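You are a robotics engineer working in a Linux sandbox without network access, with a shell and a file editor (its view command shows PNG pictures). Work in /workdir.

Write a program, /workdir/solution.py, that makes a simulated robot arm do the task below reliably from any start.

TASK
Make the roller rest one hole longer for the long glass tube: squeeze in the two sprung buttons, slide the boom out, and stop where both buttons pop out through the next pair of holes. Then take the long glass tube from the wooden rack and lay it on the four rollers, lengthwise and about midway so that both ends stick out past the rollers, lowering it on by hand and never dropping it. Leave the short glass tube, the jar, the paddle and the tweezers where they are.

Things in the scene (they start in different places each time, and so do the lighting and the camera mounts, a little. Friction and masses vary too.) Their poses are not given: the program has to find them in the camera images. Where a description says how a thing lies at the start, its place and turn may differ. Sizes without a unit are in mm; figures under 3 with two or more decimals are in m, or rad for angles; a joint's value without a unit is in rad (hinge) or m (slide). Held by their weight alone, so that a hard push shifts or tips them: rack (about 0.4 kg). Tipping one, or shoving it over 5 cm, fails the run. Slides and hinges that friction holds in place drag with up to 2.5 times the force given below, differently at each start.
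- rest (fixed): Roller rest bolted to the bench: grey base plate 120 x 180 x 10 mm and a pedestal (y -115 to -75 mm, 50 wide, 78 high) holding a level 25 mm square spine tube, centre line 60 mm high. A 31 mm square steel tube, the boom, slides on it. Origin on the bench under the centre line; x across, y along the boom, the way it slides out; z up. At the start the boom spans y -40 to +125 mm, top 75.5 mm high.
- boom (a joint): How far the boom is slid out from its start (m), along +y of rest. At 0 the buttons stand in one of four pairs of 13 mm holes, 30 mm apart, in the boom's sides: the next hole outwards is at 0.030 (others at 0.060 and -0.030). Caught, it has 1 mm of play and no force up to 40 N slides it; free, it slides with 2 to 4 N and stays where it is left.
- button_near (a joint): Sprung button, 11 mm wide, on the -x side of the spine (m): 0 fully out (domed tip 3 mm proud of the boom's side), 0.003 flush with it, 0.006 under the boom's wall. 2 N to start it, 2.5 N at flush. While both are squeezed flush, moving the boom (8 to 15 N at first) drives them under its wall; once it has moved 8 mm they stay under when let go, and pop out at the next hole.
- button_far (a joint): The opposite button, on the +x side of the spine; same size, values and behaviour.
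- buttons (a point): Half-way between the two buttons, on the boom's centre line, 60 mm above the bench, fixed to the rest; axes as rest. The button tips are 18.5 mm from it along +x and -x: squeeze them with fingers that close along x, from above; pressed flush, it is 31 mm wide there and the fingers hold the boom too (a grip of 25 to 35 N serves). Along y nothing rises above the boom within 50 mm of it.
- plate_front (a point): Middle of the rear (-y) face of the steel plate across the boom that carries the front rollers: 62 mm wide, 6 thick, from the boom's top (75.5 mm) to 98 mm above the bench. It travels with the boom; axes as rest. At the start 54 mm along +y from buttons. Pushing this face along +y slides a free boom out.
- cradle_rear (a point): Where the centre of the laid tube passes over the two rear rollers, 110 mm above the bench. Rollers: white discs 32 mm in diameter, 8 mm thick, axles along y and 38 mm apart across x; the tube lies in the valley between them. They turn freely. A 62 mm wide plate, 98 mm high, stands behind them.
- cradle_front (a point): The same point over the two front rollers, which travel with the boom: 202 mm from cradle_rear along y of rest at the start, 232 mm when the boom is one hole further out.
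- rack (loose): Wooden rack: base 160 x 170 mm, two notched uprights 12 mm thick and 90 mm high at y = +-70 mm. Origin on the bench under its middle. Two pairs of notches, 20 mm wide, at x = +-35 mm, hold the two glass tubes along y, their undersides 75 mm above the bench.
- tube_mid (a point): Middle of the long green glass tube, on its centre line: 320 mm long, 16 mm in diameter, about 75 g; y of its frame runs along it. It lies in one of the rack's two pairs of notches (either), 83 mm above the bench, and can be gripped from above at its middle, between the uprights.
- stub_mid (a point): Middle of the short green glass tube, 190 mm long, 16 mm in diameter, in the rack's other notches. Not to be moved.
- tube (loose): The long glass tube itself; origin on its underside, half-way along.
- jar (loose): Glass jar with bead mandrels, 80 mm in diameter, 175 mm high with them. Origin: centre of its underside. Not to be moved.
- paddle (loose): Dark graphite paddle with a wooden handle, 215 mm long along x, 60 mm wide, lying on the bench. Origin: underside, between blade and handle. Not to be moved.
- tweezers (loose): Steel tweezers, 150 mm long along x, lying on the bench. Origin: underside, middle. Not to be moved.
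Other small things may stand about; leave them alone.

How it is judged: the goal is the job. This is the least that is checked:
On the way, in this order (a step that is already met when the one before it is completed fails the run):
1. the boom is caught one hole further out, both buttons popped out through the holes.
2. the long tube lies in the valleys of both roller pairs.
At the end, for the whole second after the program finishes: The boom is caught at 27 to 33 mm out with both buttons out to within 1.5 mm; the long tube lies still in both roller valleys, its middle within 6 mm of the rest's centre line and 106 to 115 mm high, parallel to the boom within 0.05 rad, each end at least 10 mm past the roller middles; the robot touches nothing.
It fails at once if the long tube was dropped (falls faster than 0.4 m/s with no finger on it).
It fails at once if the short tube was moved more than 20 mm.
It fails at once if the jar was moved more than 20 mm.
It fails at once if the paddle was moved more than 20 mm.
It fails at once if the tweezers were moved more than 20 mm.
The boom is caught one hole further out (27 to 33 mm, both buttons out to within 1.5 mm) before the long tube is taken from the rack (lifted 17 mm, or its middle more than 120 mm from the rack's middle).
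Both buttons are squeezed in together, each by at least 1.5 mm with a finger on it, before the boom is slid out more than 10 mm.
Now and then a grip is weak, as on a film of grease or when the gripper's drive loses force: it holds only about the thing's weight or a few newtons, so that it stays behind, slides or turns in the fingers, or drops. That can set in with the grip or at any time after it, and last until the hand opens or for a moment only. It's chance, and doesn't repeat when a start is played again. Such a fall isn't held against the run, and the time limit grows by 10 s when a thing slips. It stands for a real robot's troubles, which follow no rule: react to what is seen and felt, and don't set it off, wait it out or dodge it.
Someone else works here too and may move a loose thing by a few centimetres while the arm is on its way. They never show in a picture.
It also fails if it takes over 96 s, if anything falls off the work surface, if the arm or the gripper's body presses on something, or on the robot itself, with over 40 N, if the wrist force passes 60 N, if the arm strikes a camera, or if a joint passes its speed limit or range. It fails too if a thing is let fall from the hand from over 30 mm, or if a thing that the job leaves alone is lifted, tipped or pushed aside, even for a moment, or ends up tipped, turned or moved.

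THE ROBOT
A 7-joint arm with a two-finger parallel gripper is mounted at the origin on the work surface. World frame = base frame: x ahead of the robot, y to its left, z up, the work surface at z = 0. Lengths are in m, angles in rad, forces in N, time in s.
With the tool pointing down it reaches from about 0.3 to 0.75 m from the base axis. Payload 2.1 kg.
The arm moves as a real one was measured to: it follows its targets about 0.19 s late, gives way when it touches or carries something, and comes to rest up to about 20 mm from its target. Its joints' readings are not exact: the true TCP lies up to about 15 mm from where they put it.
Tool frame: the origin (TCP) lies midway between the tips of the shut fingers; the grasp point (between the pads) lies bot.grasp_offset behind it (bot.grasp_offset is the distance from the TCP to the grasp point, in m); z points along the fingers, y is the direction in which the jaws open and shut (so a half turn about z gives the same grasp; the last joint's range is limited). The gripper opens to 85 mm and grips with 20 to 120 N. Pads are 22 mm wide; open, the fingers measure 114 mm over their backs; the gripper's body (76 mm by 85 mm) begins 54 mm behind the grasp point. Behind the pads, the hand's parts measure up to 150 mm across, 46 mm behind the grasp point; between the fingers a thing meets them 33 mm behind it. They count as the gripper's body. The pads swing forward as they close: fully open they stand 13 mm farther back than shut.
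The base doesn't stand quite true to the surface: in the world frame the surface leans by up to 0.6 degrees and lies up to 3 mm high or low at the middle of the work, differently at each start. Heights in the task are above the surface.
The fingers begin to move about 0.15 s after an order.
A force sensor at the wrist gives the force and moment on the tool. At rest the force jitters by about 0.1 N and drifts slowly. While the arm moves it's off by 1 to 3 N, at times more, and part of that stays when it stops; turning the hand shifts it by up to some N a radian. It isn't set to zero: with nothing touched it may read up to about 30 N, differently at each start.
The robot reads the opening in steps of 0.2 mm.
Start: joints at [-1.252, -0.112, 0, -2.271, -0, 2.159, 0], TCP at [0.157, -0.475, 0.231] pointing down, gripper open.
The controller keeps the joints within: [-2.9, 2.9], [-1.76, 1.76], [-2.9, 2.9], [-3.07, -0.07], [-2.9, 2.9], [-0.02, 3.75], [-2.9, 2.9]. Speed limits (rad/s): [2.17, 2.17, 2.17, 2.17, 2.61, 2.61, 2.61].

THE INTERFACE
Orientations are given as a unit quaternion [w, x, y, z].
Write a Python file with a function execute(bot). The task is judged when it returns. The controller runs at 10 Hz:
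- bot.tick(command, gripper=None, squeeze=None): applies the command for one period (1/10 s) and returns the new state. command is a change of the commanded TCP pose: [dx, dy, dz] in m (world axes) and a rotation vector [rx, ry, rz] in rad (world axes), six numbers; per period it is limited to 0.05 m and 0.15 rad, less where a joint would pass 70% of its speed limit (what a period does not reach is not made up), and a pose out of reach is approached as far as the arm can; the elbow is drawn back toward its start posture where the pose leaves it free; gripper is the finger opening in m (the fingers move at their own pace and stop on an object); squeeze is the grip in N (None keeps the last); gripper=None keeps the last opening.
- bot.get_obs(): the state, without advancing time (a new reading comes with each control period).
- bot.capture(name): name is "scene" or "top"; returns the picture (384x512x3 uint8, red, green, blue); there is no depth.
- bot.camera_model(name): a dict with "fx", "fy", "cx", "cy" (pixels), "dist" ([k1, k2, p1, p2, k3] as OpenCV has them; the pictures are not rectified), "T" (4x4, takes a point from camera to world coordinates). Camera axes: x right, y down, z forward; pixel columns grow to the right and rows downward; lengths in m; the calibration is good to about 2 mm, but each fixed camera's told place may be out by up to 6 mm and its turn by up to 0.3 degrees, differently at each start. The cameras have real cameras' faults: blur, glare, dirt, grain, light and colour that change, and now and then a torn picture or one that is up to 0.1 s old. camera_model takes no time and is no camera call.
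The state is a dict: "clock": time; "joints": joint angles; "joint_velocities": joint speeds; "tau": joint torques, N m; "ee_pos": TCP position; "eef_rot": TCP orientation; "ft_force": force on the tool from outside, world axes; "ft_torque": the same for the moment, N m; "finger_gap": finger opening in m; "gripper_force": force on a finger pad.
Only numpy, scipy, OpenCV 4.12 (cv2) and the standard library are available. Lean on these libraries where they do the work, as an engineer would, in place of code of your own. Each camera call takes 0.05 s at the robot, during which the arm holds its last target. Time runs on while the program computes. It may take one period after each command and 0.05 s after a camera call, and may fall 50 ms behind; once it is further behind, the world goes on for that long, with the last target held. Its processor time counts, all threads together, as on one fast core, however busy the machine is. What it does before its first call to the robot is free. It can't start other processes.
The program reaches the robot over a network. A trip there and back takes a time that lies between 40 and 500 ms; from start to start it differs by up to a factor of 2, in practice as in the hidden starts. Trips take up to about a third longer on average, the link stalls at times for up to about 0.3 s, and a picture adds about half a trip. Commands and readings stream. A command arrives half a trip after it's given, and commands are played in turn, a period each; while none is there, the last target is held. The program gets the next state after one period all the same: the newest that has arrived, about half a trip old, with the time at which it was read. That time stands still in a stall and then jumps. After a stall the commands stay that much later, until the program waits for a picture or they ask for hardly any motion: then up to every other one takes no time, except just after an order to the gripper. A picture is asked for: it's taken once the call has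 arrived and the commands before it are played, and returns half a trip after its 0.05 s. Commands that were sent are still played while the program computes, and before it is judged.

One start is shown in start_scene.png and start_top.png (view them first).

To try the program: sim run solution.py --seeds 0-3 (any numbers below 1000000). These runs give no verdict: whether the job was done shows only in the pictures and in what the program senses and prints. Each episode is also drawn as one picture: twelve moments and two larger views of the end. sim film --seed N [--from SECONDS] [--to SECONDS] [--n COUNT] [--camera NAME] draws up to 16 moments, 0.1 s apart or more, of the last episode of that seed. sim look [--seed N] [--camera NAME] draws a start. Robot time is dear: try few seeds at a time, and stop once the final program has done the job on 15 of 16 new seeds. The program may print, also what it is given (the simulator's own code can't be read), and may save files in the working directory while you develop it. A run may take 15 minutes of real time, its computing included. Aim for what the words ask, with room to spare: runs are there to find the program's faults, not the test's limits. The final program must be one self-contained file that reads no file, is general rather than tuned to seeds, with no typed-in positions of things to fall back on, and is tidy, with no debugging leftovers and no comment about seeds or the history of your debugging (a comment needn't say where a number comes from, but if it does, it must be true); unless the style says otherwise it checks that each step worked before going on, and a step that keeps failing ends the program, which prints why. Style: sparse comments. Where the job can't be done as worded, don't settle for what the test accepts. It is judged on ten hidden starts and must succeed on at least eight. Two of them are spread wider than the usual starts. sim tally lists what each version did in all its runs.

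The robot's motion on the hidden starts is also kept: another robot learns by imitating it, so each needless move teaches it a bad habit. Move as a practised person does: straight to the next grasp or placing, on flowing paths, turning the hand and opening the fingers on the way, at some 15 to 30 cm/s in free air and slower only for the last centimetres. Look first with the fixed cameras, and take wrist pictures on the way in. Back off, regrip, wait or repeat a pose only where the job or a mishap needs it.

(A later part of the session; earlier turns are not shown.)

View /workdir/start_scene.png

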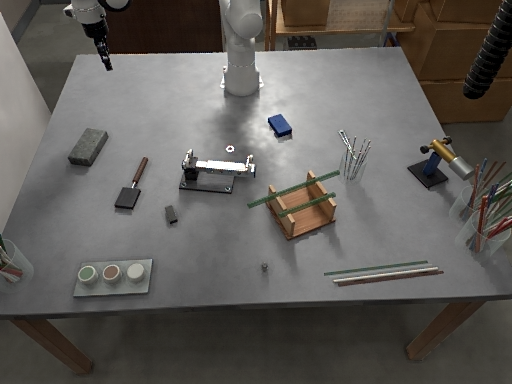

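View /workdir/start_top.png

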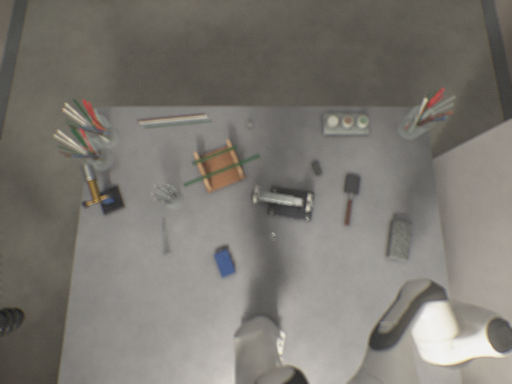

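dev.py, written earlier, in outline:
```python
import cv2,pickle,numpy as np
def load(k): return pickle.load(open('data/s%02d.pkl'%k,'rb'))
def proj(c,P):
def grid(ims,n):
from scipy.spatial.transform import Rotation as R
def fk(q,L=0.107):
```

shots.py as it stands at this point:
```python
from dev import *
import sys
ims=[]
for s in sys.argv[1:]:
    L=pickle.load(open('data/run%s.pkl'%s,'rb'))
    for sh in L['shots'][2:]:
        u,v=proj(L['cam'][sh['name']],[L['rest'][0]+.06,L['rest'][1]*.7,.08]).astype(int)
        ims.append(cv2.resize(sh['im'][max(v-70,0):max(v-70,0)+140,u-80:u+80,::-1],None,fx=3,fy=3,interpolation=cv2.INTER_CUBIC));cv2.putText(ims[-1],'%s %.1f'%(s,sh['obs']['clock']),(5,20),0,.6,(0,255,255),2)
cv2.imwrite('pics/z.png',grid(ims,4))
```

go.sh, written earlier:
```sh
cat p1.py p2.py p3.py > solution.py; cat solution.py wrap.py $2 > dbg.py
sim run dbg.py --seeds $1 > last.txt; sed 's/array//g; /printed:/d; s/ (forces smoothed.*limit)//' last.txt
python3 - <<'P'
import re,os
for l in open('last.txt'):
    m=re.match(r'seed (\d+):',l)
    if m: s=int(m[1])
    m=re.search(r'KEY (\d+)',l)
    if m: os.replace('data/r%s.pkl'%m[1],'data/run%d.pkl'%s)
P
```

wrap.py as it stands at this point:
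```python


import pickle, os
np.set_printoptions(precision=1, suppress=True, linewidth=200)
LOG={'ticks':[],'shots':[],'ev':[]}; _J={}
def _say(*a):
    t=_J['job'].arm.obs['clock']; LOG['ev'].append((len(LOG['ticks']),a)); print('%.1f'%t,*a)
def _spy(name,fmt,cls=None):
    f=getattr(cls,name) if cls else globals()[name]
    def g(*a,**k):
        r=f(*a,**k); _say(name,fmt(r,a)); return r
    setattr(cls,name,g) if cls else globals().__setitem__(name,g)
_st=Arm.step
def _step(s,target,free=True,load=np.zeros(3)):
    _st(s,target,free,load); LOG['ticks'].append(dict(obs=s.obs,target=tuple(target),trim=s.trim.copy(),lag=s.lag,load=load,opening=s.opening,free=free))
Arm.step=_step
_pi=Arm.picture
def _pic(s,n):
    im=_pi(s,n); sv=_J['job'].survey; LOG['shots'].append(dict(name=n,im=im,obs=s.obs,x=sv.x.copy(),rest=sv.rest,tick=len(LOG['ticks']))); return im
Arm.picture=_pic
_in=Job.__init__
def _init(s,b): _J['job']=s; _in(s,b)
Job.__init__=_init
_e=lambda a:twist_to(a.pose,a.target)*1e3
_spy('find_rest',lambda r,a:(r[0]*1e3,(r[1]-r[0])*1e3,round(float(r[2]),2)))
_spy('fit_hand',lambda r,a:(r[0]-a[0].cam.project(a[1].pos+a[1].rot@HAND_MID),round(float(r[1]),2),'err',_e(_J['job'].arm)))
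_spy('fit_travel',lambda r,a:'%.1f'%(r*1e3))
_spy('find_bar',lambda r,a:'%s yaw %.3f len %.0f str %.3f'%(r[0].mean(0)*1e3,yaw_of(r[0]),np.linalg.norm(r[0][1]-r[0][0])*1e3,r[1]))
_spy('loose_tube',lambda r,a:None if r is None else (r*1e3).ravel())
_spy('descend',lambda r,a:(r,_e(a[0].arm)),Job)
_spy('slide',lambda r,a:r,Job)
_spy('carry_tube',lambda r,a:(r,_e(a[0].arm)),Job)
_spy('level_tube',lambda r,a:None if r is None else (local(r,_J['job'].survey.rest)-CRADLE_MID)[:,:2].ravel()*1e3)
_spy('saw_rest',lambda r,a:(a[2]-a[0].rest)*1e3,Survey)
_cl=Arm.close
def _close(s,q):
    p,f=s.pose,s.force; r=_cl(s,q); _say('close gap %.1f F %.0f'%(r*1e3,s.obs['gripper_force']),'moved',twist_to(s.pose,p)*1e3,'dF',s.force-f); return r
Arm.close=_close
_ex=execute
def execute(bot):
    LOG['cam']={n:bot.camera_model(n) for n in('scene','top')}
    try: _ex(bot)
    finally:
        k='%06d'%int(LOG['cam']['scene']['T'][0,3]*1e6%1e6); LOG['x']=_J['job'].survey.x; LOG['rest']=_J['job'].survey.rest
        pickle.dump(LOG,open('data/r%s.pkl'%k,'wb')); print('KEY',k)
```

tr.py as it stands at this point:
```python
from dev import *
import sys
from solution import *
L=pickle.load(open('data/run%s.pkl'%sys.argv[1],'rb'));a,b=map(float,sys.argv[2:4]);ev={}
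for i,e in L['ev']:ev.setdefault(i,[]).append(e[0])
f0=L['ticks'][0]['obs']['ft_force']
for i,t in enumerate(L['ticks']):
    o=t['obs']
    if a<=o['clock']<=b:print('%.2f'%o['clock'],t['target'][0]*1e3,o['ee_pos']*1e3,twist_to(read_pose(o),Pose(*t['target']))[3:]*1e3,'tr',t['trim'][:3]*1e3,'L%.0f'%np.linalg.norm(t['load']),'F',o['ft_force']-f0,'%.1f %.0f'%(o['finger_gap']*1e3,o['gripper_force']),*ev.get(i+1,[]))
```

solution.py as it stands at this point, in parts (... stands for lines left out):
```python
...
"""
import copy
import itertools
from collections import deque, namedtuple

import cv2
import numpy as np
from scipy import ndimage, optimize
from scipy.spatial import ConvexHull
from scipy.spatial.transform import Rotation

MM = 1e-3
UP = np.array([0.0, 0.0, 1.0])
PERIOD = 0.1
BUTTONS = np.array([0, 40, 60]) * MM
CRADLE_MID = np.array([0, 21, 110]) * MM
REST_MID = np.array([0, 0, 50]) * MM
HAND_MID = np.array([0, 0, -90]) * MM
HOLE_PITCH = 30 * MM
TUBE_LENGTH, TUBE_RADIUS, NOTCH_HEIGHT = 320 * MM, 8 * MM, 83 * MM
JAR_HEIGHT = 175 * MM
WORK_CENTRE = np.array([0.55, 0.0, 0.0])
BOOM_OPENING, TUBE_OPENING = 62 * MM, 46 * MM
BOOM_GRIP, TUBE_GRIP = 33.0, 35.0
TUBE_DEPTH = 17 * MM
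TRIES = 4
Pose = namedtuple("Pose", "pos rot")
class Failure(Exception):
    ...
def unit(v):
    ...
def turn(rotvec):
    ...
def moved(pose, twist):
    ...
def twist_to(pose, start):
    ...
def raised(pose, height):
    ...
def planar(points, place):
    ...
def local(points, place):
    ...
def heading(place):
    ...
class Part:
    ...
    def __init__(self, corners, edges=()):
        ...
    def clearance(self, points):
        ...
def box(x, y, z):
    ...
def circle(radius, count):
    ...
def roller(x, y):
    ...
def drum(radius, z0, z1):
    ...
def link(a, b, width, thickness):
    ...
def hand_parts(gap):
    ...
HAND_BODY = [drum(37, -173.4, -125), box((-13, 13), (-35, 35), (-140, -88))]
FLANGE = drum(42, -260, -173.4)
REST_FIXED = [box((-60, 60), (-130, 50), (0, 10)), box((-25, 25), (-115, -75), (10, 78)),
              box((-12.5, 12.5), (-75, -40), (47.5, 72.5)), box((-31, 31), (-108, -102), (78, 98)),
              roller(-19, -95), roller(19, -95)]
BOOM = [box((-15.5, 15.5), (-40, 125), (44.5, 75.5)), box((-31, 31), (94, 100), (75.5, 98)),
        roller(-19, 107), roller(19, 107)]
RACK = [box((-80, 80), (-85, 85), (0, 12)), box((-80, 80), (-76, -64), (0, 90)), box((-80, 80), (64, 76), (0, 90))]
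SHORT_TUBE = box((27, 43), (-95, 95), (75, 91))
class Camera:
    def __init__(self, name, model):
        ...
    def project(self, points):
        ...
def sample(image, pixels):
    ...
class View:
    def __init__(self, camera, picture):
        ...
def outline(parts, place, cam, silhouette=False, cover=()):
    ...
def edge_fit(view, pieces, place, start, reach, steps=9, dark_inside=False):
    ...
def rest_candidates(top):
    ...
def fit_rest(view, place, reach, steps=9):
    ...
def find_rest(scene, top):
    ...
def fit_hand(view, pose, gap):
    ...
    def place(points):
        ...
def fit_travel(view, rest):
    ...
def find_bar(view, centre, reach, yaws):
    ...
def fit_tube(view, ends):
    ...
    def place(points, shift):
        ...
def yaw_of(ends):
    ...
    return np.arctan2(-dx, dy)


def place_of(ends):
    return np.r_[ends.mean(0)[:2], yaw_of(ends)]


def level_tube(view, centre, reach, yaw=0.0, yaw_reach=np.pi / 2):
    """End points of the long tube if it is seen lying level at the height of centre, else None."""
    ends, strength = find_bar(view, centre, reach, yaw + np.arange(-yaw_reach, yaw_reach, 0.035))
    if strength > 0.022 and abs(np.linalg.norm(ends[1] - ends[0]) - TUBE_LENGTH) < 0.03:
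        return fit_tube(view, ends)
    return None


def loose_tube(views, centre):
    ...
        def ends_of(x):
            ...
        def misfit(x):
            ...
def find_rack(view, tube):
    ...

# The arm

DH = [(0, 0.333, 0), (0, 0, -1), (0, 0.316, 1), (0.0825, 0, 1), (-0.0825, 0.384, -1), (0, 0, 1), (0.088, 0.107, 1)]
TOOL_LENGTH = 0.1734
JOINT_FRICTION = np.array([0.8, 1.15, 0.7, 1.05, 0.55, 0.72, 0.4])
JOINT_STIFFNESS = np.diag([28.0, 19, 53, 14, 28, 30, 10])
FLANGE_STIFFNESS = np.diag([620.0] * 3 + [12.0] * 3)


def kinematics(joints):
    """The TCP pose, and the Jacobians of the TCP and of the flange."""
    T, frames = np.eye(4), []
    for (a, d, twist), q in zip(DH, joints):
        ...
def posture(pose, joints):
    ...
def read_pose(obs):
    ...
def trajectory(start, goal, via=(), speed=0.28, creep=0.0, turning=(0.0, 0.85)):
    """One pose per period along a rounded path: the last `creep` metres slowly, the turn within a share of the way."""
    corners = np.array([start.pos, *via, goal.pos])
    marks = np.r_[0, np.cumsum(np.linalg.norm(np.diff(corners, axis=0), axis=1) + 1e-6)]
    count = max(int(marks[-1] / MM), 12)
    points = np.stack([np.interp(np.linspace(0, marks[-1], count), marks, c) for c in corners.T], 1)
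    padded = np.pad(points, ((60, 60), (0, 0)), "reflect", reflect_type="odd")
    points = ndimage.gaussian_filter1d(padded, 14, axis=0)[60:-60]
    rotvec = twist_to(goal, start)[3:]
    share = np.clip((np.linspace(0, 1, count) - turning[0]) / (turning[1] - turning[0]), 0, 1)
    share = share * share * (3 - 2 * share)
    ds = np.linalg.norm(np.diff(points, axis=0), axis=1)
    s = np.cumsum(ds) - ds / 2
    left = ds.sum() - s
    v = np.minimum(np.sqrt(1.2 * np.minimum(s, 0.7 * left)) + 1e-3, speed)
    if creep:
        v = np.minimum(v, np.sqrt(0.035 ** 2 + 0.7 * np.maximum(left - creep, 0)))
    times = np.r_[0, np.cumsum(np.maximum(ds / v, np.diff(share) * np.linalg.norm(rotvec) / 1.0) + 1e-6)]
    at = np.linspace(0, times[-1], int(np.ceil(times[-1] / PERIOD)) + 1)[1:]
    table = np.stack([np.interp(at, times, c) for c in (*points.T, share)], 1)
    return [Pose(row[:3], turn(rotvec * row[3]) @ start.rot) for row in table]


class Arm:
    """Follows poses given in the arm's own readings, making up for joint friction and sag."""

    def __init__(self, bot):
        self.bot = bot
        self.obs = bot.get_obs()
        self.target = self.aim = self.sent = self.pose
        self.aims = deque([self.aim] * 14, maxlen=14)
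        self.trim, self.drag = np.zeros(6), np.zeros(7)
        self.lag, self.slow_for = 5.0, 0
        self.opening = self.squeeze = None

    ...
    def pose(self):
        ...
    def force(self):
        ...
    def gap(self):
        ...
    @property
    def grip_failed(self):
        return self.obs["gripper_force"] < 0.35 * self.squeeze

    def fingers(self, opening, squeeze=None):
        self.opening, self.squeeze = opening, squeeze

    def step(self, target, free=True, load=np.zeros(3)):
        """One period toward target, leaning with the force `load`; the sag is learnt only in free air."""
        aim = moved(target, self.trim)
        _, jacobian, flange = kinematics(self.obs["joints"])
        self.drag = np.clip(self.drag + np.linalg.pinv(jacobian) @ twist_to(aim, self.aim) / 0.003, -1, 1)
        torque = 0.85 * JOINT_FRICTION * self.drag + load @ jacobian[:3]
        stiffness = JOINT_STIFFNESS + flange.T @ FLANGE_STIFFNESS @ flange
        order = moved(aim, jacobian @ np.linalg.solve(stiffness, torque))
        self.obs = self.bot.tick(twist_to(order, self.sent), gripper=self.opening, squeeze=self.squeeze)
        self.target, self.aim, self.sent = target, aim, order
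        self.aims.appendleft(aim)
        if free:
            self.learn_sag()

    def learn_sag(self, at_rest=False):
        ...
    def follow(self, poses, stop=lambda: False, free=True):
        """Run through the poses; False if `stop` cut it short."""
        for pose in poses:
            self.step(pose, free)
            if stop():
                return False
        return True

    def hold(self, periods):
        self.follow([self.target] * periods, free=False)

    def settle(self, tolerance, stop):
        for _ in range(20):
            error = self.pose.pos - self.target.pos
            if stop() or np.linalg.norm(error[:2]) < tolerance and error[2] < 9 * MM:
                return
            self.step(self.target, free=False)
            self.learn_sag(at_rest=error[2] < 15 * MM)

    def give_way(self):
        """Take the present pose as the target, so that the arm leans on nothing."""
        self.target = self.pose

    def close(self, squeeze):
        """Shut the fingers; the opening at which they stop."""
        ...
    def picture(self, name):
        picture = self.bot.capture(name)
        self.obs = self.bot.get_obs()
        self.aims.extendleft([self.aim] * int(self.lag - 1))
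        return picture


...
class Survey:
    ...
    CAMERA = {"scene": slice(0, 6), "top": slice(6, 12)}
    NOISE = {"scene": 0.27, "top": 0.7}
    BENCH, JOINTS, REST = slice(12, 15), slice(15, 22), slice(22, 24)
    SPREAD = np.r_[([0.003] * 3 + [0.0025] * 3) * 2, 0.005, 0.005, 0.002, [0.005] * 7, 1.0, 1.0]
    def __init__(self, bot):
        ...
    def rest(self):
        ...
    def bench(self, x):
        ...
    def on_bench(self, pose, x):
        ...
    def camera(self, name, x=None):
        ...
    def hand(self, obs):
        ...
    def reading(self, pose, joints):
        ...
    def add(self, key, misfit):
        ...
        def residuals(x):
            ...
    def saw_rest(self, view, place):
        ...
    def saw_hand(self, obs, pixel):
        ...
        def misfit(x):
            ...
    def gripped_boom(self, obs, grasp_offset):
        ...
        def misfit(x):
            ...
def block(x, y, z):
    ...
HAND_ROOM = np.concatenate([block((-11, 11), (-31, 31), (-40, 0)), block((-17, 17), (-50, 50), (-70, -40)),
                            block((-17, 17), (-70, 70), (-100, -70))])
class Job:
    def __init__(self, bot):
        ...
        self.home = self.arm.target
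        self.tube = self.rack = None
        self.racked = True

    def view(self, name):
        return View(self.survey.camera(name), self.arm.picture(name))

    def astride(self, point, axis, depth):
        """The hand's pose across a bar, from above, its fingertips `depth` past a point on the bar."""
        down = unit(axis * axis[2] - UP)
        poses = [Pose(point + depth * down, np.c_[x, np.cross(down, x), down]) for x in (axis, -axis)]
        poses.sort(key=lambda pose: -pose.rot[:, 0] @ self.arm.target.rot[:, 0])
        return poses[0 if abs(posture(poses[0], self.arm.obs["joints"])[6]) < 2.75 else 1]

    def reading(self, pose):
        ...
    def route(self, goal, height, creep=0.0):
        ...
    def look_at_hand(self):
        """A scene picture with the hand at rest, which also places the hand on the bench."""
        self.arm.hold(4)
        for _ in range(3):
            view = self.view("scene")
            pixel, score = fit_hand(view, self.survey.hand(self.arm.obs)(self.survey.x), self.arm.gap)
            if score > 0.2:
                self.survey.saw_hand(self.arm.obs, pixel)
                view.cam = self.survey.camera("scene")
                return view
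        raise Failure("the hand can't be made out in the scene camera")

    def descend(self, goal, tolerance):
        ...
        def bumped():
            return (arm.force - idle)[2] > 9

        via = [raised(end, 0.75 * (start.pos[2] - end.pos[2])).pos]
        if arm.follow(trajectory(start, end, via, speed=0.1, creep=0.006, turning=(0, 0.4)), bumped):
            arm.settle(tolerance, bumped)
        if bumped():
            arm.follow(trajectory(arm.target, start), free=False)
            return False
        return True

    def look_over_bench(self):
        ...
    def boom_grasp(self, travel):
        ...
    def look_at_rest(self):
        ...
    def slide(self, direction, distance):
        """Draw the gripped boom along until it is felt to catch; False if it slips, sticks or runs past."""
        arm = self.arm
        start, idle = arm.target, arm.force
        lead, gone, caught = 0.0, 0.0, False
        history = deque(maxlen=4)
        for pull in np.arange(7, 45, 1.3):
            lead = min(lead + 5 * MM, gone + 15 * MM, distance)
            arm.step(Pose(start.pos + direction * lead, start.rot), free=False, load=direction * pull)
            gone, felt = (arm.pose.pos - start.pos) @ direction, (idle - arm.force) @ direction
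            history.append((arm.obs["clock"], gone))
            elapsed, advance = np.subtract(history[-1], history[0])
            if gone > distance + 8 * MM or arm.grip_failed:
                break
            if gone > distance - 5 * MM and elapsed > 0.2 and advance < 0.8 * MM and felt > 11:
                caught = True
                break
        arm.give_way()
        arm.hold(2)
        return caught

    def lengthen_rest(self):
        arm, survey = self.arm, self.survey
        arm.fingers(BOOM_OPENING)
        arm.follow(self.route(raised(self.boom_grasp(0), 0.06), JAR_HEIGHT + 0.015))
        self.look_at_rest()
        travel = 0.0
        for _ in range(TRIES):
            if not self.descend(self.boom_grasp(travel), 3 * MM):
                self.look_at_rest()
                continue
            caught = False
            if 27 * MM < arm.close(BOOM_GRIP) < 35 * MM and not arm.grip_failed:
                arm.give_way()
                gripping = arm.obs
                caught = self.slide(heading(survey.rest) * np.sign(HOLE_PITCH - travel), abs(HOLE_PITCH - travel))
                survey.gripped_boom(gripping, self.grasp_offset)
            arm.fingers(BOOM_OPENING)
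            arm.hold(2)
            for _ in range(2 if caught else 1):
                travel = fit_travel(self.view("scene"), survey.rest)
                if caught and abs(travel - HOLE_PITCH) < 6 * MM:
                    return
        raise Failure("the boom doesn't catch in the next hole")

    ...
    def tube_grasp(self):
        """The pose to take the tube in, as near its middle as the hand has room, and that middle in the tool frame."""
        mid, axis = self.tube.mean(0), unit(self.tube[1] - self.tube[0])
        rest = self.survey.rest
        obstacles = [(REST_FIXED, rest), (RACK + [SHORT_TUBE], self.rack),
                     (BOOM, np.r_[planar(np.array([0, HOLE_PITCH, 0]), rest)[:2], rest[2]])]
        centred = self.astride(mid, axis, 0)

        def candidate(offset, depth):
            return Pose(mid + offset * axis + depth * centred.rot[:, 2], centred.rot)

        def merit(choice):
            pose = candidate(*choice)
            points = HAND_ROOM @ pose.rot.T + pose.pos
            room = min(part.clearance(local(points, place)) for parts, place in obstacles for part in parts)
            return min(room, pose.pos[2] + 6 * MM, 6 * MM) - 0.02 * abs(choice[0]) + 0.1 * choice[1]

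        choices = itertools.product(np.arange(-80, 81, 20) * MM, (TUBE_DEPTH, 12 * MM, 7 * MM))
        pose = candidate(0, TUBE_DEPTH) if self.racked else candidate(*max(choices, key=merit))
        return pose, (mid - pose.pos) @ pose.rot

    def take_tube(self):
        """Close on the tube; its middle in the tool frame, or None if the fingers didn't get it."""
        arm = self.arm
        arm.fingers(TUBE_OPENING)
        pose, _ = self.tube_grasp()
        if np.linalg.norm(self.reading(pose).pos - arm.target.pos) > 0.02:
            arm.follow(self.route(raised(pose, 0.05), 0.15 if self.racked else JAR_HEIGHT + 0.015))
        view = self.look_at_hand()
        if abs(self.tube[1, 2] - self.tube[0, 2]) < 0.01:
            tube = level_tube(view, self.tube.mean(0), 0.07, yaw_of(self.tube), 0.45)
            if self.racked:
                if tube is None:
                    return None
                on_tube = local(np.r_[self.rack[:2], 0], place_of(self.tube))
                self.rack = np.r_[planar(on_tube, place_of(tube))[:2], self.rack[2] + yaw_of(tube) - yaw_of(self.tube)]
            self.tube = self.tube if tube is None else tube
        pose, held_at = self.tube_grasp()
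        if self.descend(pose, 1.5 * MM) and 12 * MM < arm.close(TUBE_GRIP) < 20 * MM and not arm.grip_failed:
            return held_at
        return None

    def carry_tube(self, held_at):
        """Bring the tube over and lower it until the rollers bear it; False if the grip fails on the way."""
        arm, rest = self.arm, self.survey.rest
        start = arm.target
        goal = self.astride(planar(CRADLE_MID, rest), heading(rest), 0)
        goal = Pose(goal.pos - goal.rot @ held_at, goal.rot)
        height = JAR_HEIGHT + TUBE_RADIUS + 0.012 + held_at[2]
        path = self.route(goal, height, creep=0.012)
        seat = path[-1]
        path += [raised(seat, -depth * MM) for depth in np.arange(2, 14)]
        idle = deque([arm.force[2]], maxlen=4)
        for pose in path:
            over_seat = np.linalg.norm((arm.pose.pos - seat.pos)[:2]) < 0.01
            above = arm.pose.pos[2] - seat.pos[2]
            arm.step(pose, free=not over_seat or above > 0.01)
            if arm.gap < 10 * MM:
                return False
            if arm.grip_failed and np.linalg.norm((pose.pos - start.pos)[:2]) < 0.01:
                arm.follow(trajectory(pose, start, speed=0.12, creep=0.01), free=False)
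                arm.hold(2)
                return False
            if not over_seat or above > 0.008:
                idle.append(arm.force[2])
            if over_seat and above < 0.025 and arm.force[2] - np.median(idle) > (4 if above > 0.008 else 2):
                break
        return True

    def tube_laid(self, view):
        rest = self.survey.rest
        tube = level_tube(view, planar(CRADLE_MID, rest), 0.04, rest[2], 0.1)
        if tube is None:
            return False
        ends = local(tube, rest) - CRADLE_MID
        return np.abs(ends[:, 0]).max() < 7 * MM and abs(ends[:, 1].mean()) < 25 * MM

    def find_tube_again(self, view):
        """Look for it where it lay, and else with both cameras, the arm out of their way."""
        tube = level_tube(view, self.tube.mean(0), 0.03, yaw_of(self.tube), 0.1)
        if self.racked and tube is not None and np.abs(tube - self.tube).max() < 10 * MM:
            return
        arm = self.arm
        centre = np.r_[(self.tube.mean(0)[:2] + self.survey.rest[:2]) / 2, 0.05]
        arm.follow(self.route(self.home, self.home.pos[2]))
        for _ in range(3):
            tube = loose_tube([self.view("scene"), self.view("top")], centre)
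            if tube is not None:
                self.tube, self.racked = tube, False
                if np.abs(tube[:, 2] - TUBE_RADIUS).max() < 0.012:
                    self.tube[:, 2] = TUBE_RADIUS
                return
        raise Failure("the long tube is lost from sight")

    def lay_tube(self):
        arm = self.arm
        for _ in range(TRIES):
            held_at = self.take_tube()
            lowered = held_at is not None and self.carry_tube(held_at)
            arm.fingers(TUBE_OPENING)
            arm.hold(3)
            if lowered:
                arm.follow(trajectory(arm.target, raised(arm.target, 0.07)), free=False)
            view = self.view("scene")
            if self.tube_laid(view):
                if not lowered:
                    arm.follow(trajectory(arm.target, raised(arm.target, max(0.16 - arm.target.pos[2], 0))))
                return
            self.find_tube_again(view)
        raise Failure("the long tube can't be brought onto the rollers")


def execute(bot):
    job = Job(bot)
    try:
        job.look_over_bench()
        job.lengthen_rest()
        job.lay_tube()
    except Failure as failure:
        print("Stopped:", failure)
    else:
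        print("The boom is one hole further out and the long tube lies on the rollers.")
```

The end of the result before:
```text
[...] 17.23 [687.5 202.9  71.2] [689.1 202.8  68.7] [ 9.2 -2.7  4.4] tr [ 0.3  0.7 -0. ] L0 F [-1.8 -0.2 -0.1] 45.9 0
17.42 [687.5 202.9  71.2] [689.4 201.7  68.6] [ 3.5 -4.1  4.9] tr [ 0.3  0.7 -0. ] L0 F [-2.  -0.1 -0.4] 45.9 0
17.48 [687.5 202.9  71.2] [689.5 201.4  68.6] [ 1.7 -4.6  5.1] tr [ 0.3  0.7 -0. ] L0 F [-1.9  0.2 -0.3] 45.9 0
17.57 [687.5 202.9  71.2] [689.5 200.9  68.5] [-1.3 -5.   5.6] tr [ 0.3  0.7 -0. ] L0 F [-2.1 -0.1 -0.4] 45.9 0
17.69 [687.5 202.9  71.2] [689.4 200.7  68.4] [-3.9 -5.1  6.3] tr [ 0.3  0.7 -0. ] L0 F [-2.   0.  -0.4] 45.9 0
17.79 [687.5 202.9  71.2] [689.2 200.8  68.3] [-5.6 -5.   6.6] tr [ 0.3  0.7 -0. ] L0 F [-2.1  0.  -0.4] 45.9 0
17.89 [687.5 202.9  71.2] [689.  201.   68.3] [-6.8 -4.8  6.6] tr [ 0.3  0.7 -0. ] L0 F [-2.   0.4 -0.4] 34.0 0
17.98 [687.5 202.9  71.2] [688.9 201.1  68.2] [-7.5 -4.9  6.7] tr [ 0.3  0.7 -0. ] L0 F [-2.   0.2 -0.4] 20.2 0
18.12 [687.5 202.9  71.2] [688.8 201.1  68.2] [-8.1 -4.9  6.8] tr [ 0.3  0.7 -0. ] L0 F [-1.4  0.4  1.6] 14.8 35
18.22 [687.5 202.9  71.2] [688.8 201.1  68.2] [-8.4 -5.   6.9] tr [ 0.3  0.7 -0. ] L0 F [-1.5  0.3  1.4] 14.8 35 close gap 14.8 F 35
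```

```bash
cd /workdir; python3 - <<'E'
s=open('p2.py').read()
a=s.index("    def step(self, target");b=s.index("    def give_way")
s=s[:a]+'''    def step(self, target, load=np.zeros(3)):
        """One period toward target, leaning with the force `load`."""
        joints = self.obs["joints"]
        _, jacobian, flange = kinematics(joints)
        swivel = linalg.null_space(jacobian)[:, 0]
        motion = np.linalg.pinv(jacobian) @ twist_to(target, self.target) - ELBOW_RETURN * joints[2] * swivel[2] * swivel
        self.drag = np.clip(self.drag + motion / 0.003, -1, 1)
        torque = 0.85 * JOINT_FRICTION * self.drag + load @ jacobian[:3]
        stiffness = JOINT_STIFFNESS + flange.T @ FLANGE_STIFFNESS @ flange
        order = moved(target, jacobian @ np.linalg.solve(stiffness, torque))
        self.obs = self.bot.tick(twist_to(order, self.sent), gripper=self.opening, squeeze=self.squeeze)
        self.target, self.sent = target, order

    def follow(self, poses, stop=lambda: False):
        """Run through the poses; False if `stop` cut it short."""
        for pose in poses:
            self.step(pose)
            if stop():
                return False
        return True

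    def hold(self, periods, until=lambda: False):
        self.follow([self.target] * periods, until)

    def settle(self, tolerance, stop):
        """See a descent out, then nudge the hand if it is off by more than the tolerances along tool x and y."""
        goal = self.target
        self.hold(12, lambda: stop() or self.pose.pos[2] < goal.pos[2] + 7 * MM)
        for _ in range(3):
            error = (goal.pos - self.pose.pos) @ goal.rot[:, :2]
            off = np.abs(error) > tolerance
            if stop() or not off.any():
                return
            self.step(Pose(self.target.pos + 0.7 * goal.rot[:, :2] @ (error * off), goal.rot))
            self.hold(7, lambda: np.all(np.abs((goal.pos - self.pose.pos) @ goal.rot[:, :2]) < tolerance))

'''+s[b:]
s=s.replace('''        self.target = self.aim = self.sent = self.pose
        self.aims = deque([self.aim] * 14, maxlen=14)
        self.trim, self.drag = np.zeros(6), np.zeros(7)
        self.lag, self.slow_for = 5.0, 0
''','''        self.target = self.sent = self.pose
        self.drag = np.zeros(7)
''').replace("        self.aims.extendleft([self.aim] * int(self.lag - 1))\n","").replace("joint friction and sag","the friction in its joints")
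s=s.replace("FLANGE_STIFFNESS = np","ELBOW_RETURN = 0.08\nFLANGE_STIFFNESS = np")
open('p2.py','w').write(s)
s=open('p1.py').read()
s=s.replace("import ndimage, optimize","import linalg, ndimage, optimize")
s=s.replace("yaw_reach=np.pi / 2):","yaw_reach=np.pi / 2, faintest=0.02):").replace("strength > 0.022","strength > faintest")
open('p1.py','w').write(s)
s=open('p3.py').read()
s=s.replace(", free=False)",")").replace("free=False, load","load").replace("arm.step(pose, free=not over_seat or above > 0.01)","arm.step(pose)")
s=s.replace("self.boom_grasp(travel), 3 * MM)","self.boom_grasp(travel), (4.5 * MM, 6 * MM))")
s=s.replace('''        pose, held_at = self.tube_grasp()
        if self.descend(pose, 1.5 * MM) and 12 * MM < arm.close(TUBE_GRIP) < 20 * MM and not arm.grip_failed:
            return held_at
        return None
''','''        if not self.descend(self.tube_grasp(), (10 * MM, 1.8 * MM)):
            return None
        if not 12 * MM < arm.close(TUBE_GRIP) < 20 * MM or arm.grip_failed:
            return None
        hand = self.hand()
        return (self.tube.mean(0) - hand.pos) @ hand.rot * [1, 0, 1]
''').replace("pose, _ = self.tube_grasp()","pose = self.tube_grasp()").replace('''        pose = candidate(0, TUBE_DEPTH) if self.racked else candidate(*max(choices, key=merit))
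        return pose, (mid - pose.pos) @ pose.rot
''','''        return candidate(0, TUBE_DEPTH) if self.racked else candidate(*max(choices, key=merit))
''').replace("has room, and that middle in the tool frame.","has room.")
s=s.replace("self.survey.hand(self.arm.obs)(self.survey.x), self.arm.gap","self.hand(), self.arm.gap").replace("    def astride","    def hand(self):\n        return self.survey.hand(self.arm.obs)(self.survey.x)\n\n    def astride")
s=s.replace("""else 2):
                break
        return True""","""else 2):
                arm.give_way()
                break
        return True""")
a=s.index("    def tube_laid");b=s.index("    def find_tube_again")
s=s[:a]+'''    def on_rollers(self, tube):
        if tube is None:
            return False
        ends = local(tube, self.survey.rest) - CRADLE_MID
        return np.abs(ends[:, [0, 2]]).max() < 8 * MM and abs(ends[:, 1].mean()) < 25 * MM

'''+s[b:]
a=s.index("    def lay_tube");b=s.index("def execute")
s=s[:a]+'''    def lay_tube(self):
        arm = self.arm
        for _ in range(TRIES):
            held_at = self.take_tube()
            lowered = held_at is not None and self.carry_tube(held_at)
            arm.fingers(TUBE_OPENING)
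            arm.hold(3)
            if lowered:
                arm.follow(trajectory(arm.target, raised(arm.target, 0.07)))
                view, rest = self.view("scene"), self.survey.rest
                if self.on_rollers(level_tube(view, planar(CRADLE_MID, rest), 0.03, rest[2], 0.07, faintest=0.01)):
                    return
            else:
                view = self.view("scene")
            self.find_tube_again(view)
            if self.on_rollers(self.tube):
                return
        raise Failure("the long tube can't be brought onto the rollers")


'''+s[b:]
open('p3.py','w').write(s)
s=open('wrap.py').read()
s=s.replace("free=True,load","load").replace("target,free,load)","target,load)").replace("trim=s.trim.copy(),lag=s.lag,","").replace(",free=free","")
s=s.replace("_spy('saw_rest'","#_spy('saw_rest'")
open('wrap.py','w').write(s)
s=open('tr.py').read().replace("'tr',t['trim'][:3]*1e3,","");open('tr.py','w').write(s)
E
cat p1.py p2.py p3.py > solution.py
cat > t8.py <<'E'
from dev import *
from solution import *
import sys
class B:
    def __init__(s,L):s.L=L
    def camera_model(s,n):return s.L['cam'][n]
for k in sys.argv[1:]:
    L=pickle.load(open('data/run%s.pkl'%k,'rb'));sv=Survey(B(L));sv.x=L['x'];r=L['rest'];out=[]
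    for sh in L['shots']:
        if sh['name']=='scene':
            v=View(sv.camera('scene'),sh['im']);e,st=find_bar(v,planar(CRADLE_MID,r),.03,r[2]+np.arange(-.07,.07,.035));out.append('%.3f/%.0f'%(st,np.linalg.norm(e[1]-e[0])*1e3))
    print(k,out,L['x'][:22]/sv.SPREAD[:22])
E
python3 t8.py 0 1 2 3; bash go.sh 4-9 | grep -v -e KEY -e drawn -e find_rest; sim tally | tail -2; python3 shots.py 4 5 6 8 9
```

```text
0 ['0.001/276', '-0.001/284', '0.001/264', '0.001/296', '0.040/316'] [ 0.6 -0.1 -1.6  0.2 -2.1  0.3 -0.1 -0.  -0.  -0.   0.1 -0.  -0.   0.2  0.6 -0.3  0.6 -0.4 -0.9  0.  -0.1  0. ]
1 ['0.000/256', '0.000/252', '0.000/280', '0.003/284', '0.083/324'] [-0.2  0.7  0.2  0.5  0.2 -0.6  0.9 -0.5  0.1 -0.5 -0.9 -0.2 -0.1 -0.  -0.3  0.2  0.5  0.3 -0.8  0.  -0.3 -0. ]
2 ['-0.000/196', '0.000/256', '0.001/328', '0.001/248', '0.022/316'] [-0.2 -0.2 -0.4 -0.2 -0.6  0.2  0.   0.1  0.   0.1 -0.   0.   0.   0.   0.1  0.1  0.7  0.2 -0.4 -0.   0.1  0. ]
3 ['0.001/236', '-0.000/228', '0.001/248', '0.000/248', '0.023/320'] [-0.4 -0.1 -0.3  0.1 -0.3  0.2  0.6  0.3  0.1  0.3 -0.6  0.1  0.1 -0.  -0.2 -0.5  0.3 -0.5 -0.3 -0.   0.   0. ]
seed 4: ran (19.72 s, 0.34 s of it while the program computed)
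  peaks: {'wrist_N': 19.88, 'joint_speed': 0.45}
    0.9 find_bar [601.4 -87.6  83. ] yaw -0.101 len 320 str 0.072
    0.9 level_tube [ 590.8 -268.4  617.8   50.5]
    4.9 fit_hand (([-0.3, -2.1]), 0.43, 'err', ([-0.6, -0.4, -5.7, -1.9, 12.3,  8.4]))
    6.2 descend (True, ([-2.5, -1.1,  4.6, -3.1,  8.9,  4.2]))
    7.1 close gap 30.9 F 36 moved [ 10.9  -0.9  -5.2  -2.1 -32.1   4.3] dF [ 2.8 -1.5  1.4]
    8.8 slide True
    9.6 fit_travel 31.7
    11.8 fit_hand (([0., 0.]), 0.43, 'err', ([ 0.8, -1.7, -5.5, -7.7,  8. ,  2.4]))
    11.8 find_bar [612.4 -86.5  83. ] yaw -0.079 len 320 str 0.081
    11.8 level_tube [ 138.9 -168.2  105.5  150.1]
    13.4 descend (True, ([-3.1, -1.3, -3.5, -7.3,  7.1,  6. ]))
    14.2 close gap 14.8 F 35 moved [ 4.3 -0.5  0.7 -0.6 -5.   0.1] dF [ 0.1 -0.1  1. ]
    16.6 carry_tube (True, ([0., 0., 0., 0., 0., 0.]))
    18.3 find_bar [496.7 -59.  110. ] yaw -0.188 len 316 str 0.070
    18.3 level_tube [   2.7 -162.     3.5  154. ]
    The boom is one hole further out and the long tube lies on the rollers.
seed 5: ran (20.02 s, 0.27 s of it while the program computed)
  peaks: {'wrist_N': 21.93, 'joint_speed': 0.46}
    0.9 find_bar [669.9 -46.3  83. ] yaw -0.101 len 320 str 0.068
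    0.9 level_tube [ 656.6 -226.8  688.8   91.6]
    5.3 fit_hand (([-1.5, -1.1]), 0.45, 'err', ([-2.3,  0.1, -7.2, -1.8, 13. ,  6.8]))
    6.4 descend (True, ([-2.5, -2. ,  4.7, -5. ,  8.5,  4. ]))
    7.3 close gap 30.7 F 40 moved [  5.2   0.7  -7.1   1.1 -17.7  -1.3] dF [ 0.6 -0.6  0.4]
    9.0 slide True
    9.7 fit_travel 30.8
    12.5 fit_hand (([0.4, 1.1]), 0.41, 'err', ([  1.2,  -6. ,  -4.2, -27.9,   7.6,   8.2]))
    12.5 find_bar [673.5 -38.6  83. ] yaw -0.096 len 316 str 0.061
    12.5 level_tube [ 181.3 -235.9  190.7   80. ]
    13.5 descend (True, ([  0. ,  -5. ,   6.9, -26.3,   7.2,  13.2]))
    14.3 close gap 14.8 F 35 moved [ 0.2  0.3 -9.1  1.1 -0.7 -0.5] dF [-0.3 -0.4  1.3]
    16.9 carry_tube (True, ([0., 0., 0., 0., 0., 0.]))
    18.6 find_bar [491.9  37.2 110. ] yaw -0.076 len 300 str 0.053
    18.6 level_tube [  -1.  -166.     0.8  134. ]
    The boom is one hole further out and the long tube lies on the rollers.
seed 6: ran (28.39 s, 0.23 s of it while the program computed)
  peaks: {'wrist_N': 20.1, 'joint_speed': 0.52}
    0.9 find_bar [685.8  48.1  83. ] yaw 0.354 len 320 str 0.070
    0.9 level_tube [ 743.8 -122.1  631.9  177.7]
    6.2 fit_hand (([-1.5, -0.6]), 0.42, 'err', ([ 0.4, -0.2, -5.6, 10.3, 15.6,  4.2]))
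    7.5 descend (True, ([-1.9, -2.1,  3. ,  6.8,  8.9,  3.4]))
    8.4 close gap 30.9 F 35 moved [  7.8   0.2  -4.6   3.7 -22.2   1.6] dF [ 0.8 -1.1  3.6]
    10.4 slide True
    11.2 fit_travel 31.8
    14.1 fit_hand (([0.8, 0.5]), 0.33, 'err', ([ 2.4, -1.4, -4.7,  5. ,  5.5, -0.2]))
    14.1 find_bar [686.4  52.6  83. ] yaw 0.362 len 324 str 0.061
    14.1 level_tube [ 319.3 -157.1  189.5  139.7]
    16.1 descend (True, ([-1.9, -3.4, -3.2,  4.8,  9.7,  4.7]))
    17.3 close gap 14.8 F 35 moved [ 3.   1.2  0.3  1.1 -3.9  1.2] dF [ 0.1 -0.2  0.7]
    19.1 carry_tube (False, ([-1.7, -2. ,  5.1,  6.1, 12.8,  4.7]))
    20.0 find_bar [689.1  51.4  83. ] yaw 0.361 len 328 str 0.059
    20.0 level_tube [ 320.6 -161.   192.4  141. ]
    21.1 fit_hand (([0.4, 0.2]), 0.35, 'err', ([-0.9, -1.7, -1.9,  6.3, 10.2,  5. ]))
    21.1 find_bar [688.4  53.3  83. ] yaw 0.361 len 324 str 0.060
    21.1 level_tube [ 319.2 -157.6  192.5  140.6]
    21.3 descend (True, ([-0.9, -0.8, -2.1,  6.4, 10.1, 16.5]))
    22.2 close gap 14.8 F 35 moved [  0.3  -0.6   0.1   0.1  -0.9 -11. ] dF [-0.6  0.   0.3]
    25.1 carry_tube (True, ([0., 0., 0., 0., 0., 0.]))
    26.8 find_bar [430.6  74.9 110. ] yaw -0.056 len 320 str 0.047
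    26.8 level_tube [   1.2 -162.    -0.7  158. ]
    The boom is one hole further out and the long tube lies on the rollers.
seed 7: ran (24.45 s, 0.4 s of it while the program computed)
  peaks: {'wrist_N': 22.68, 'joint_speed': 0.37}
    0.7 find_bar [648.4  10.8  83. ] yaw -0.136 len 324 str 0.049
    0.7 level_tube [ 628.4 -171.   671.9  150.1]
    5.3 fit_hand (([-0.7, -0.5]), 0.4, 'err', ([-3. , -1.3, -5.4, -7.5,  8.1,  3.7]))
    6.4 descend (True, ([-2.3, -2.4,  5.7, -5.7,  9. ,  4.1]))
    7.2 close gap 30.7 F 39 moved [ 10.5  -0.2  -6.5   5.4 -31.1   2.5] dF [ 3.1 -1.2  1. ]
    8.9 slide True
    9.6 fit_travel 30.8
    12.4 fit_hand (([-0.2, -0.7]), 0.34, 'err', ([-1.8, -2.8, -4.1, -9.6,  9.5,  0.6]))
    12.4 find_bar [653.8   8.   83. ] yaw -0.130 len 320 str 0.048
    12.4 level_tube [ 147.8 -261.3  154.1   58.6]
    13.8 descend (True, ([ -3.2,  -1.6,  -3.5, -12.8,   7.9,   3.3]))
    14.6 close gap 14.8 F 35 moved [ 4.7  0.1  0.8 -0.  -6.3  0.2] dF [-0.6  0.2  0.6]
    17.1 carry_tube (True, ([0., 0., 0., 0., 0., 0.]))
    18.7 find_bar [518.6 124.8 110. ] yaw -0.110 len 316 str 0.038
    18.7 level_tube [   9.  -158.    -0.3  158. ]
    18.7 find_bar [659.5  29.5  83. ] yaw -0.090 len 256 str -0.001
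    18.7 level_tube None
    23.0 find_bar [462.9 139.2  50. ] yaw -0.105 len 336 str 0.039
    23.0 find_bar [530.4 130.1  50. ] yaw -0.105 len 336 str 0.072
    23.0 find_bar [530.4 130.1  50. ] yaw -0.105 len 332 str 0.071
    23.0 find_bar [462.5 135.2  50. ] yaw -0.105 len 336 str 0.039
    23.0 loose_tube [499.2 -33.2 106.5 537.  284.5 109.6]
    The boom is one hole further out and the long tube lies on the rollers.
seed 8: ran (24.37 s, 0.34 s of it while the program computed)
  peaks: {'wrist_N': 20.34, 'joint_speed': 0.35}
    0.7 find_bar [ 663.4 -130.9   83. ] yaw -0.311 len 320 str 0.065
    0.7 level_tube [ 616.  -304.8  709.8    1.2]
    5.2 fit_hand (([-1.3,  0. ]), 0.46, 'err', ([-3.3, -1.4, -7.8, -4. , 13.6,  9.5]))
    6.3 descend (True, ([-1.1, -2.4,  5. , -6. ,  8. ,  3.8]))
    7.1 close gap 31.1 F 35 moved [  3.4   1.7  -7.4   3.5 -12.4   4. ] dF [ 2.4  0.2 -0.2]
    8.6 slide True
    9.2 fit_travel 30.7
    12.5 fit_hand (([0.6, 0.4]), 0.5, 'err', ([ -0.2,  -1.9,  -4.6, -10.7,   9.7,   3.7]))
    12.5 find_bar [ 655.8 -126.6   83. ] yaw -0.292 len 320 str 0.066
    12.5 level_tube [ 104.8 -446.2  231.8 -152.5]
    13.5 descend (True, ([-0.9, -1.5,  5.2, -7.7,  8.6,  5.2]))
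    14.2 close gap 14.8 F 35 moved [ 0.5 -0.1 -8.3  0.6 -1.2  0.2] dF [0.2 0.1 1.5]
    17.3 carry_tube (True, ([0., 0., 0., 0., 0., 0.]))
    18.8 find_bar [458.  148.2 110. ] yaw 0.109 len 316 str 0.055
    18.8 level_tube [   8.5 -162.     1.8  154. ]
    18.8 find_bar [ 670.  -168.5   83. ] yaw -0.294 len 228 str 0.001
    18.8 level_tube None
    22.9 find_bar [392.9 163.7  50. ] yaw 0.105 len 336 str 0.052
    22.9 find_bar [467.  153.9  50. ] yaw 0.140 len 332 str 0.055
    22.9 find_bar [466.4 153.3  50. ] yaw 0.105 len 332 str 0.055
    22.9 find_bar [393.1 161.7  50. ] yaw 0.105 len 332 str 0.052
    22.9 loose_tube [478.9  -8.8 109.2 441.5 309.  111.4]
    The boom is one hole further out and the long tube lies on the rollers.
seed 9: ran (20.17 s, 0.3 s of it while the program computed)
  peaks: {'wrist_N': 17.81, 'joint_speed': 0.29}
    0.8 find_bar [597.1 204.2  83. ] yaw 0.004 len 324 str 0.044
    0.8 level_tube [603.5  21.2 599.1 345.2]
    4.7 fit_hand (([ 2.9, -0.5]), 0.47, 'err', ([-2.4,  0.3, -5.7, -5.1,  6.2,  3.7]))
    5.8 descend (True, ([-2.3, -0.7,  4.4, -4.3,  4.9, -1.8]))
    6.6 close gap 30.9 F 36 moved [  5.6   1.1  -6.1  -2.6 -16.9   9.6] dF [-0.9  0.9  5.1]
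    8.3 slide True
    9.0 fit_travel 33.2
    11.9 fit_hand (([-0.7,  0.3]), 0.5, 'err', ([ -2.6,  -2.5,  -6. , -10.5,   8. ,   3.7]))
    11.9 find_bar [605.4 202.3  83. ] yaw 0.019 len 320 str 0.045
    11.9 level_tube [ 65.5 155.8 100.9 473.8]
    13.4 descend (True, ([ -2.8,  -2.3,  -3.3, -11.2,   5.3,   2.2]))
    14.3 close gap 14.8 F 35 moved [ 3.9  1.1  0.4  0.9 -4.2  0.7] dF [-0.1  0.2  0.8]
    17.2 carry_tube (True, ([0., 0., 0., 0., 0., 0.]))
    18.8 find_bar [ 562.8 -120.4  110. ] yaw 0.125 len 316 str 0.051
    18.8 level_tube [   0.8 -158.     1.1  158. ]
    The boom is one hole further out and the long tube lies on the rollers.
6 run
version 7, dbg.py: 6 runs, on seeds 4-9; peak wrist force 23 N, highest fall 0 mm, largest shift of a thing to be left alone 6 mm
The program as it stands hasn't run.
```

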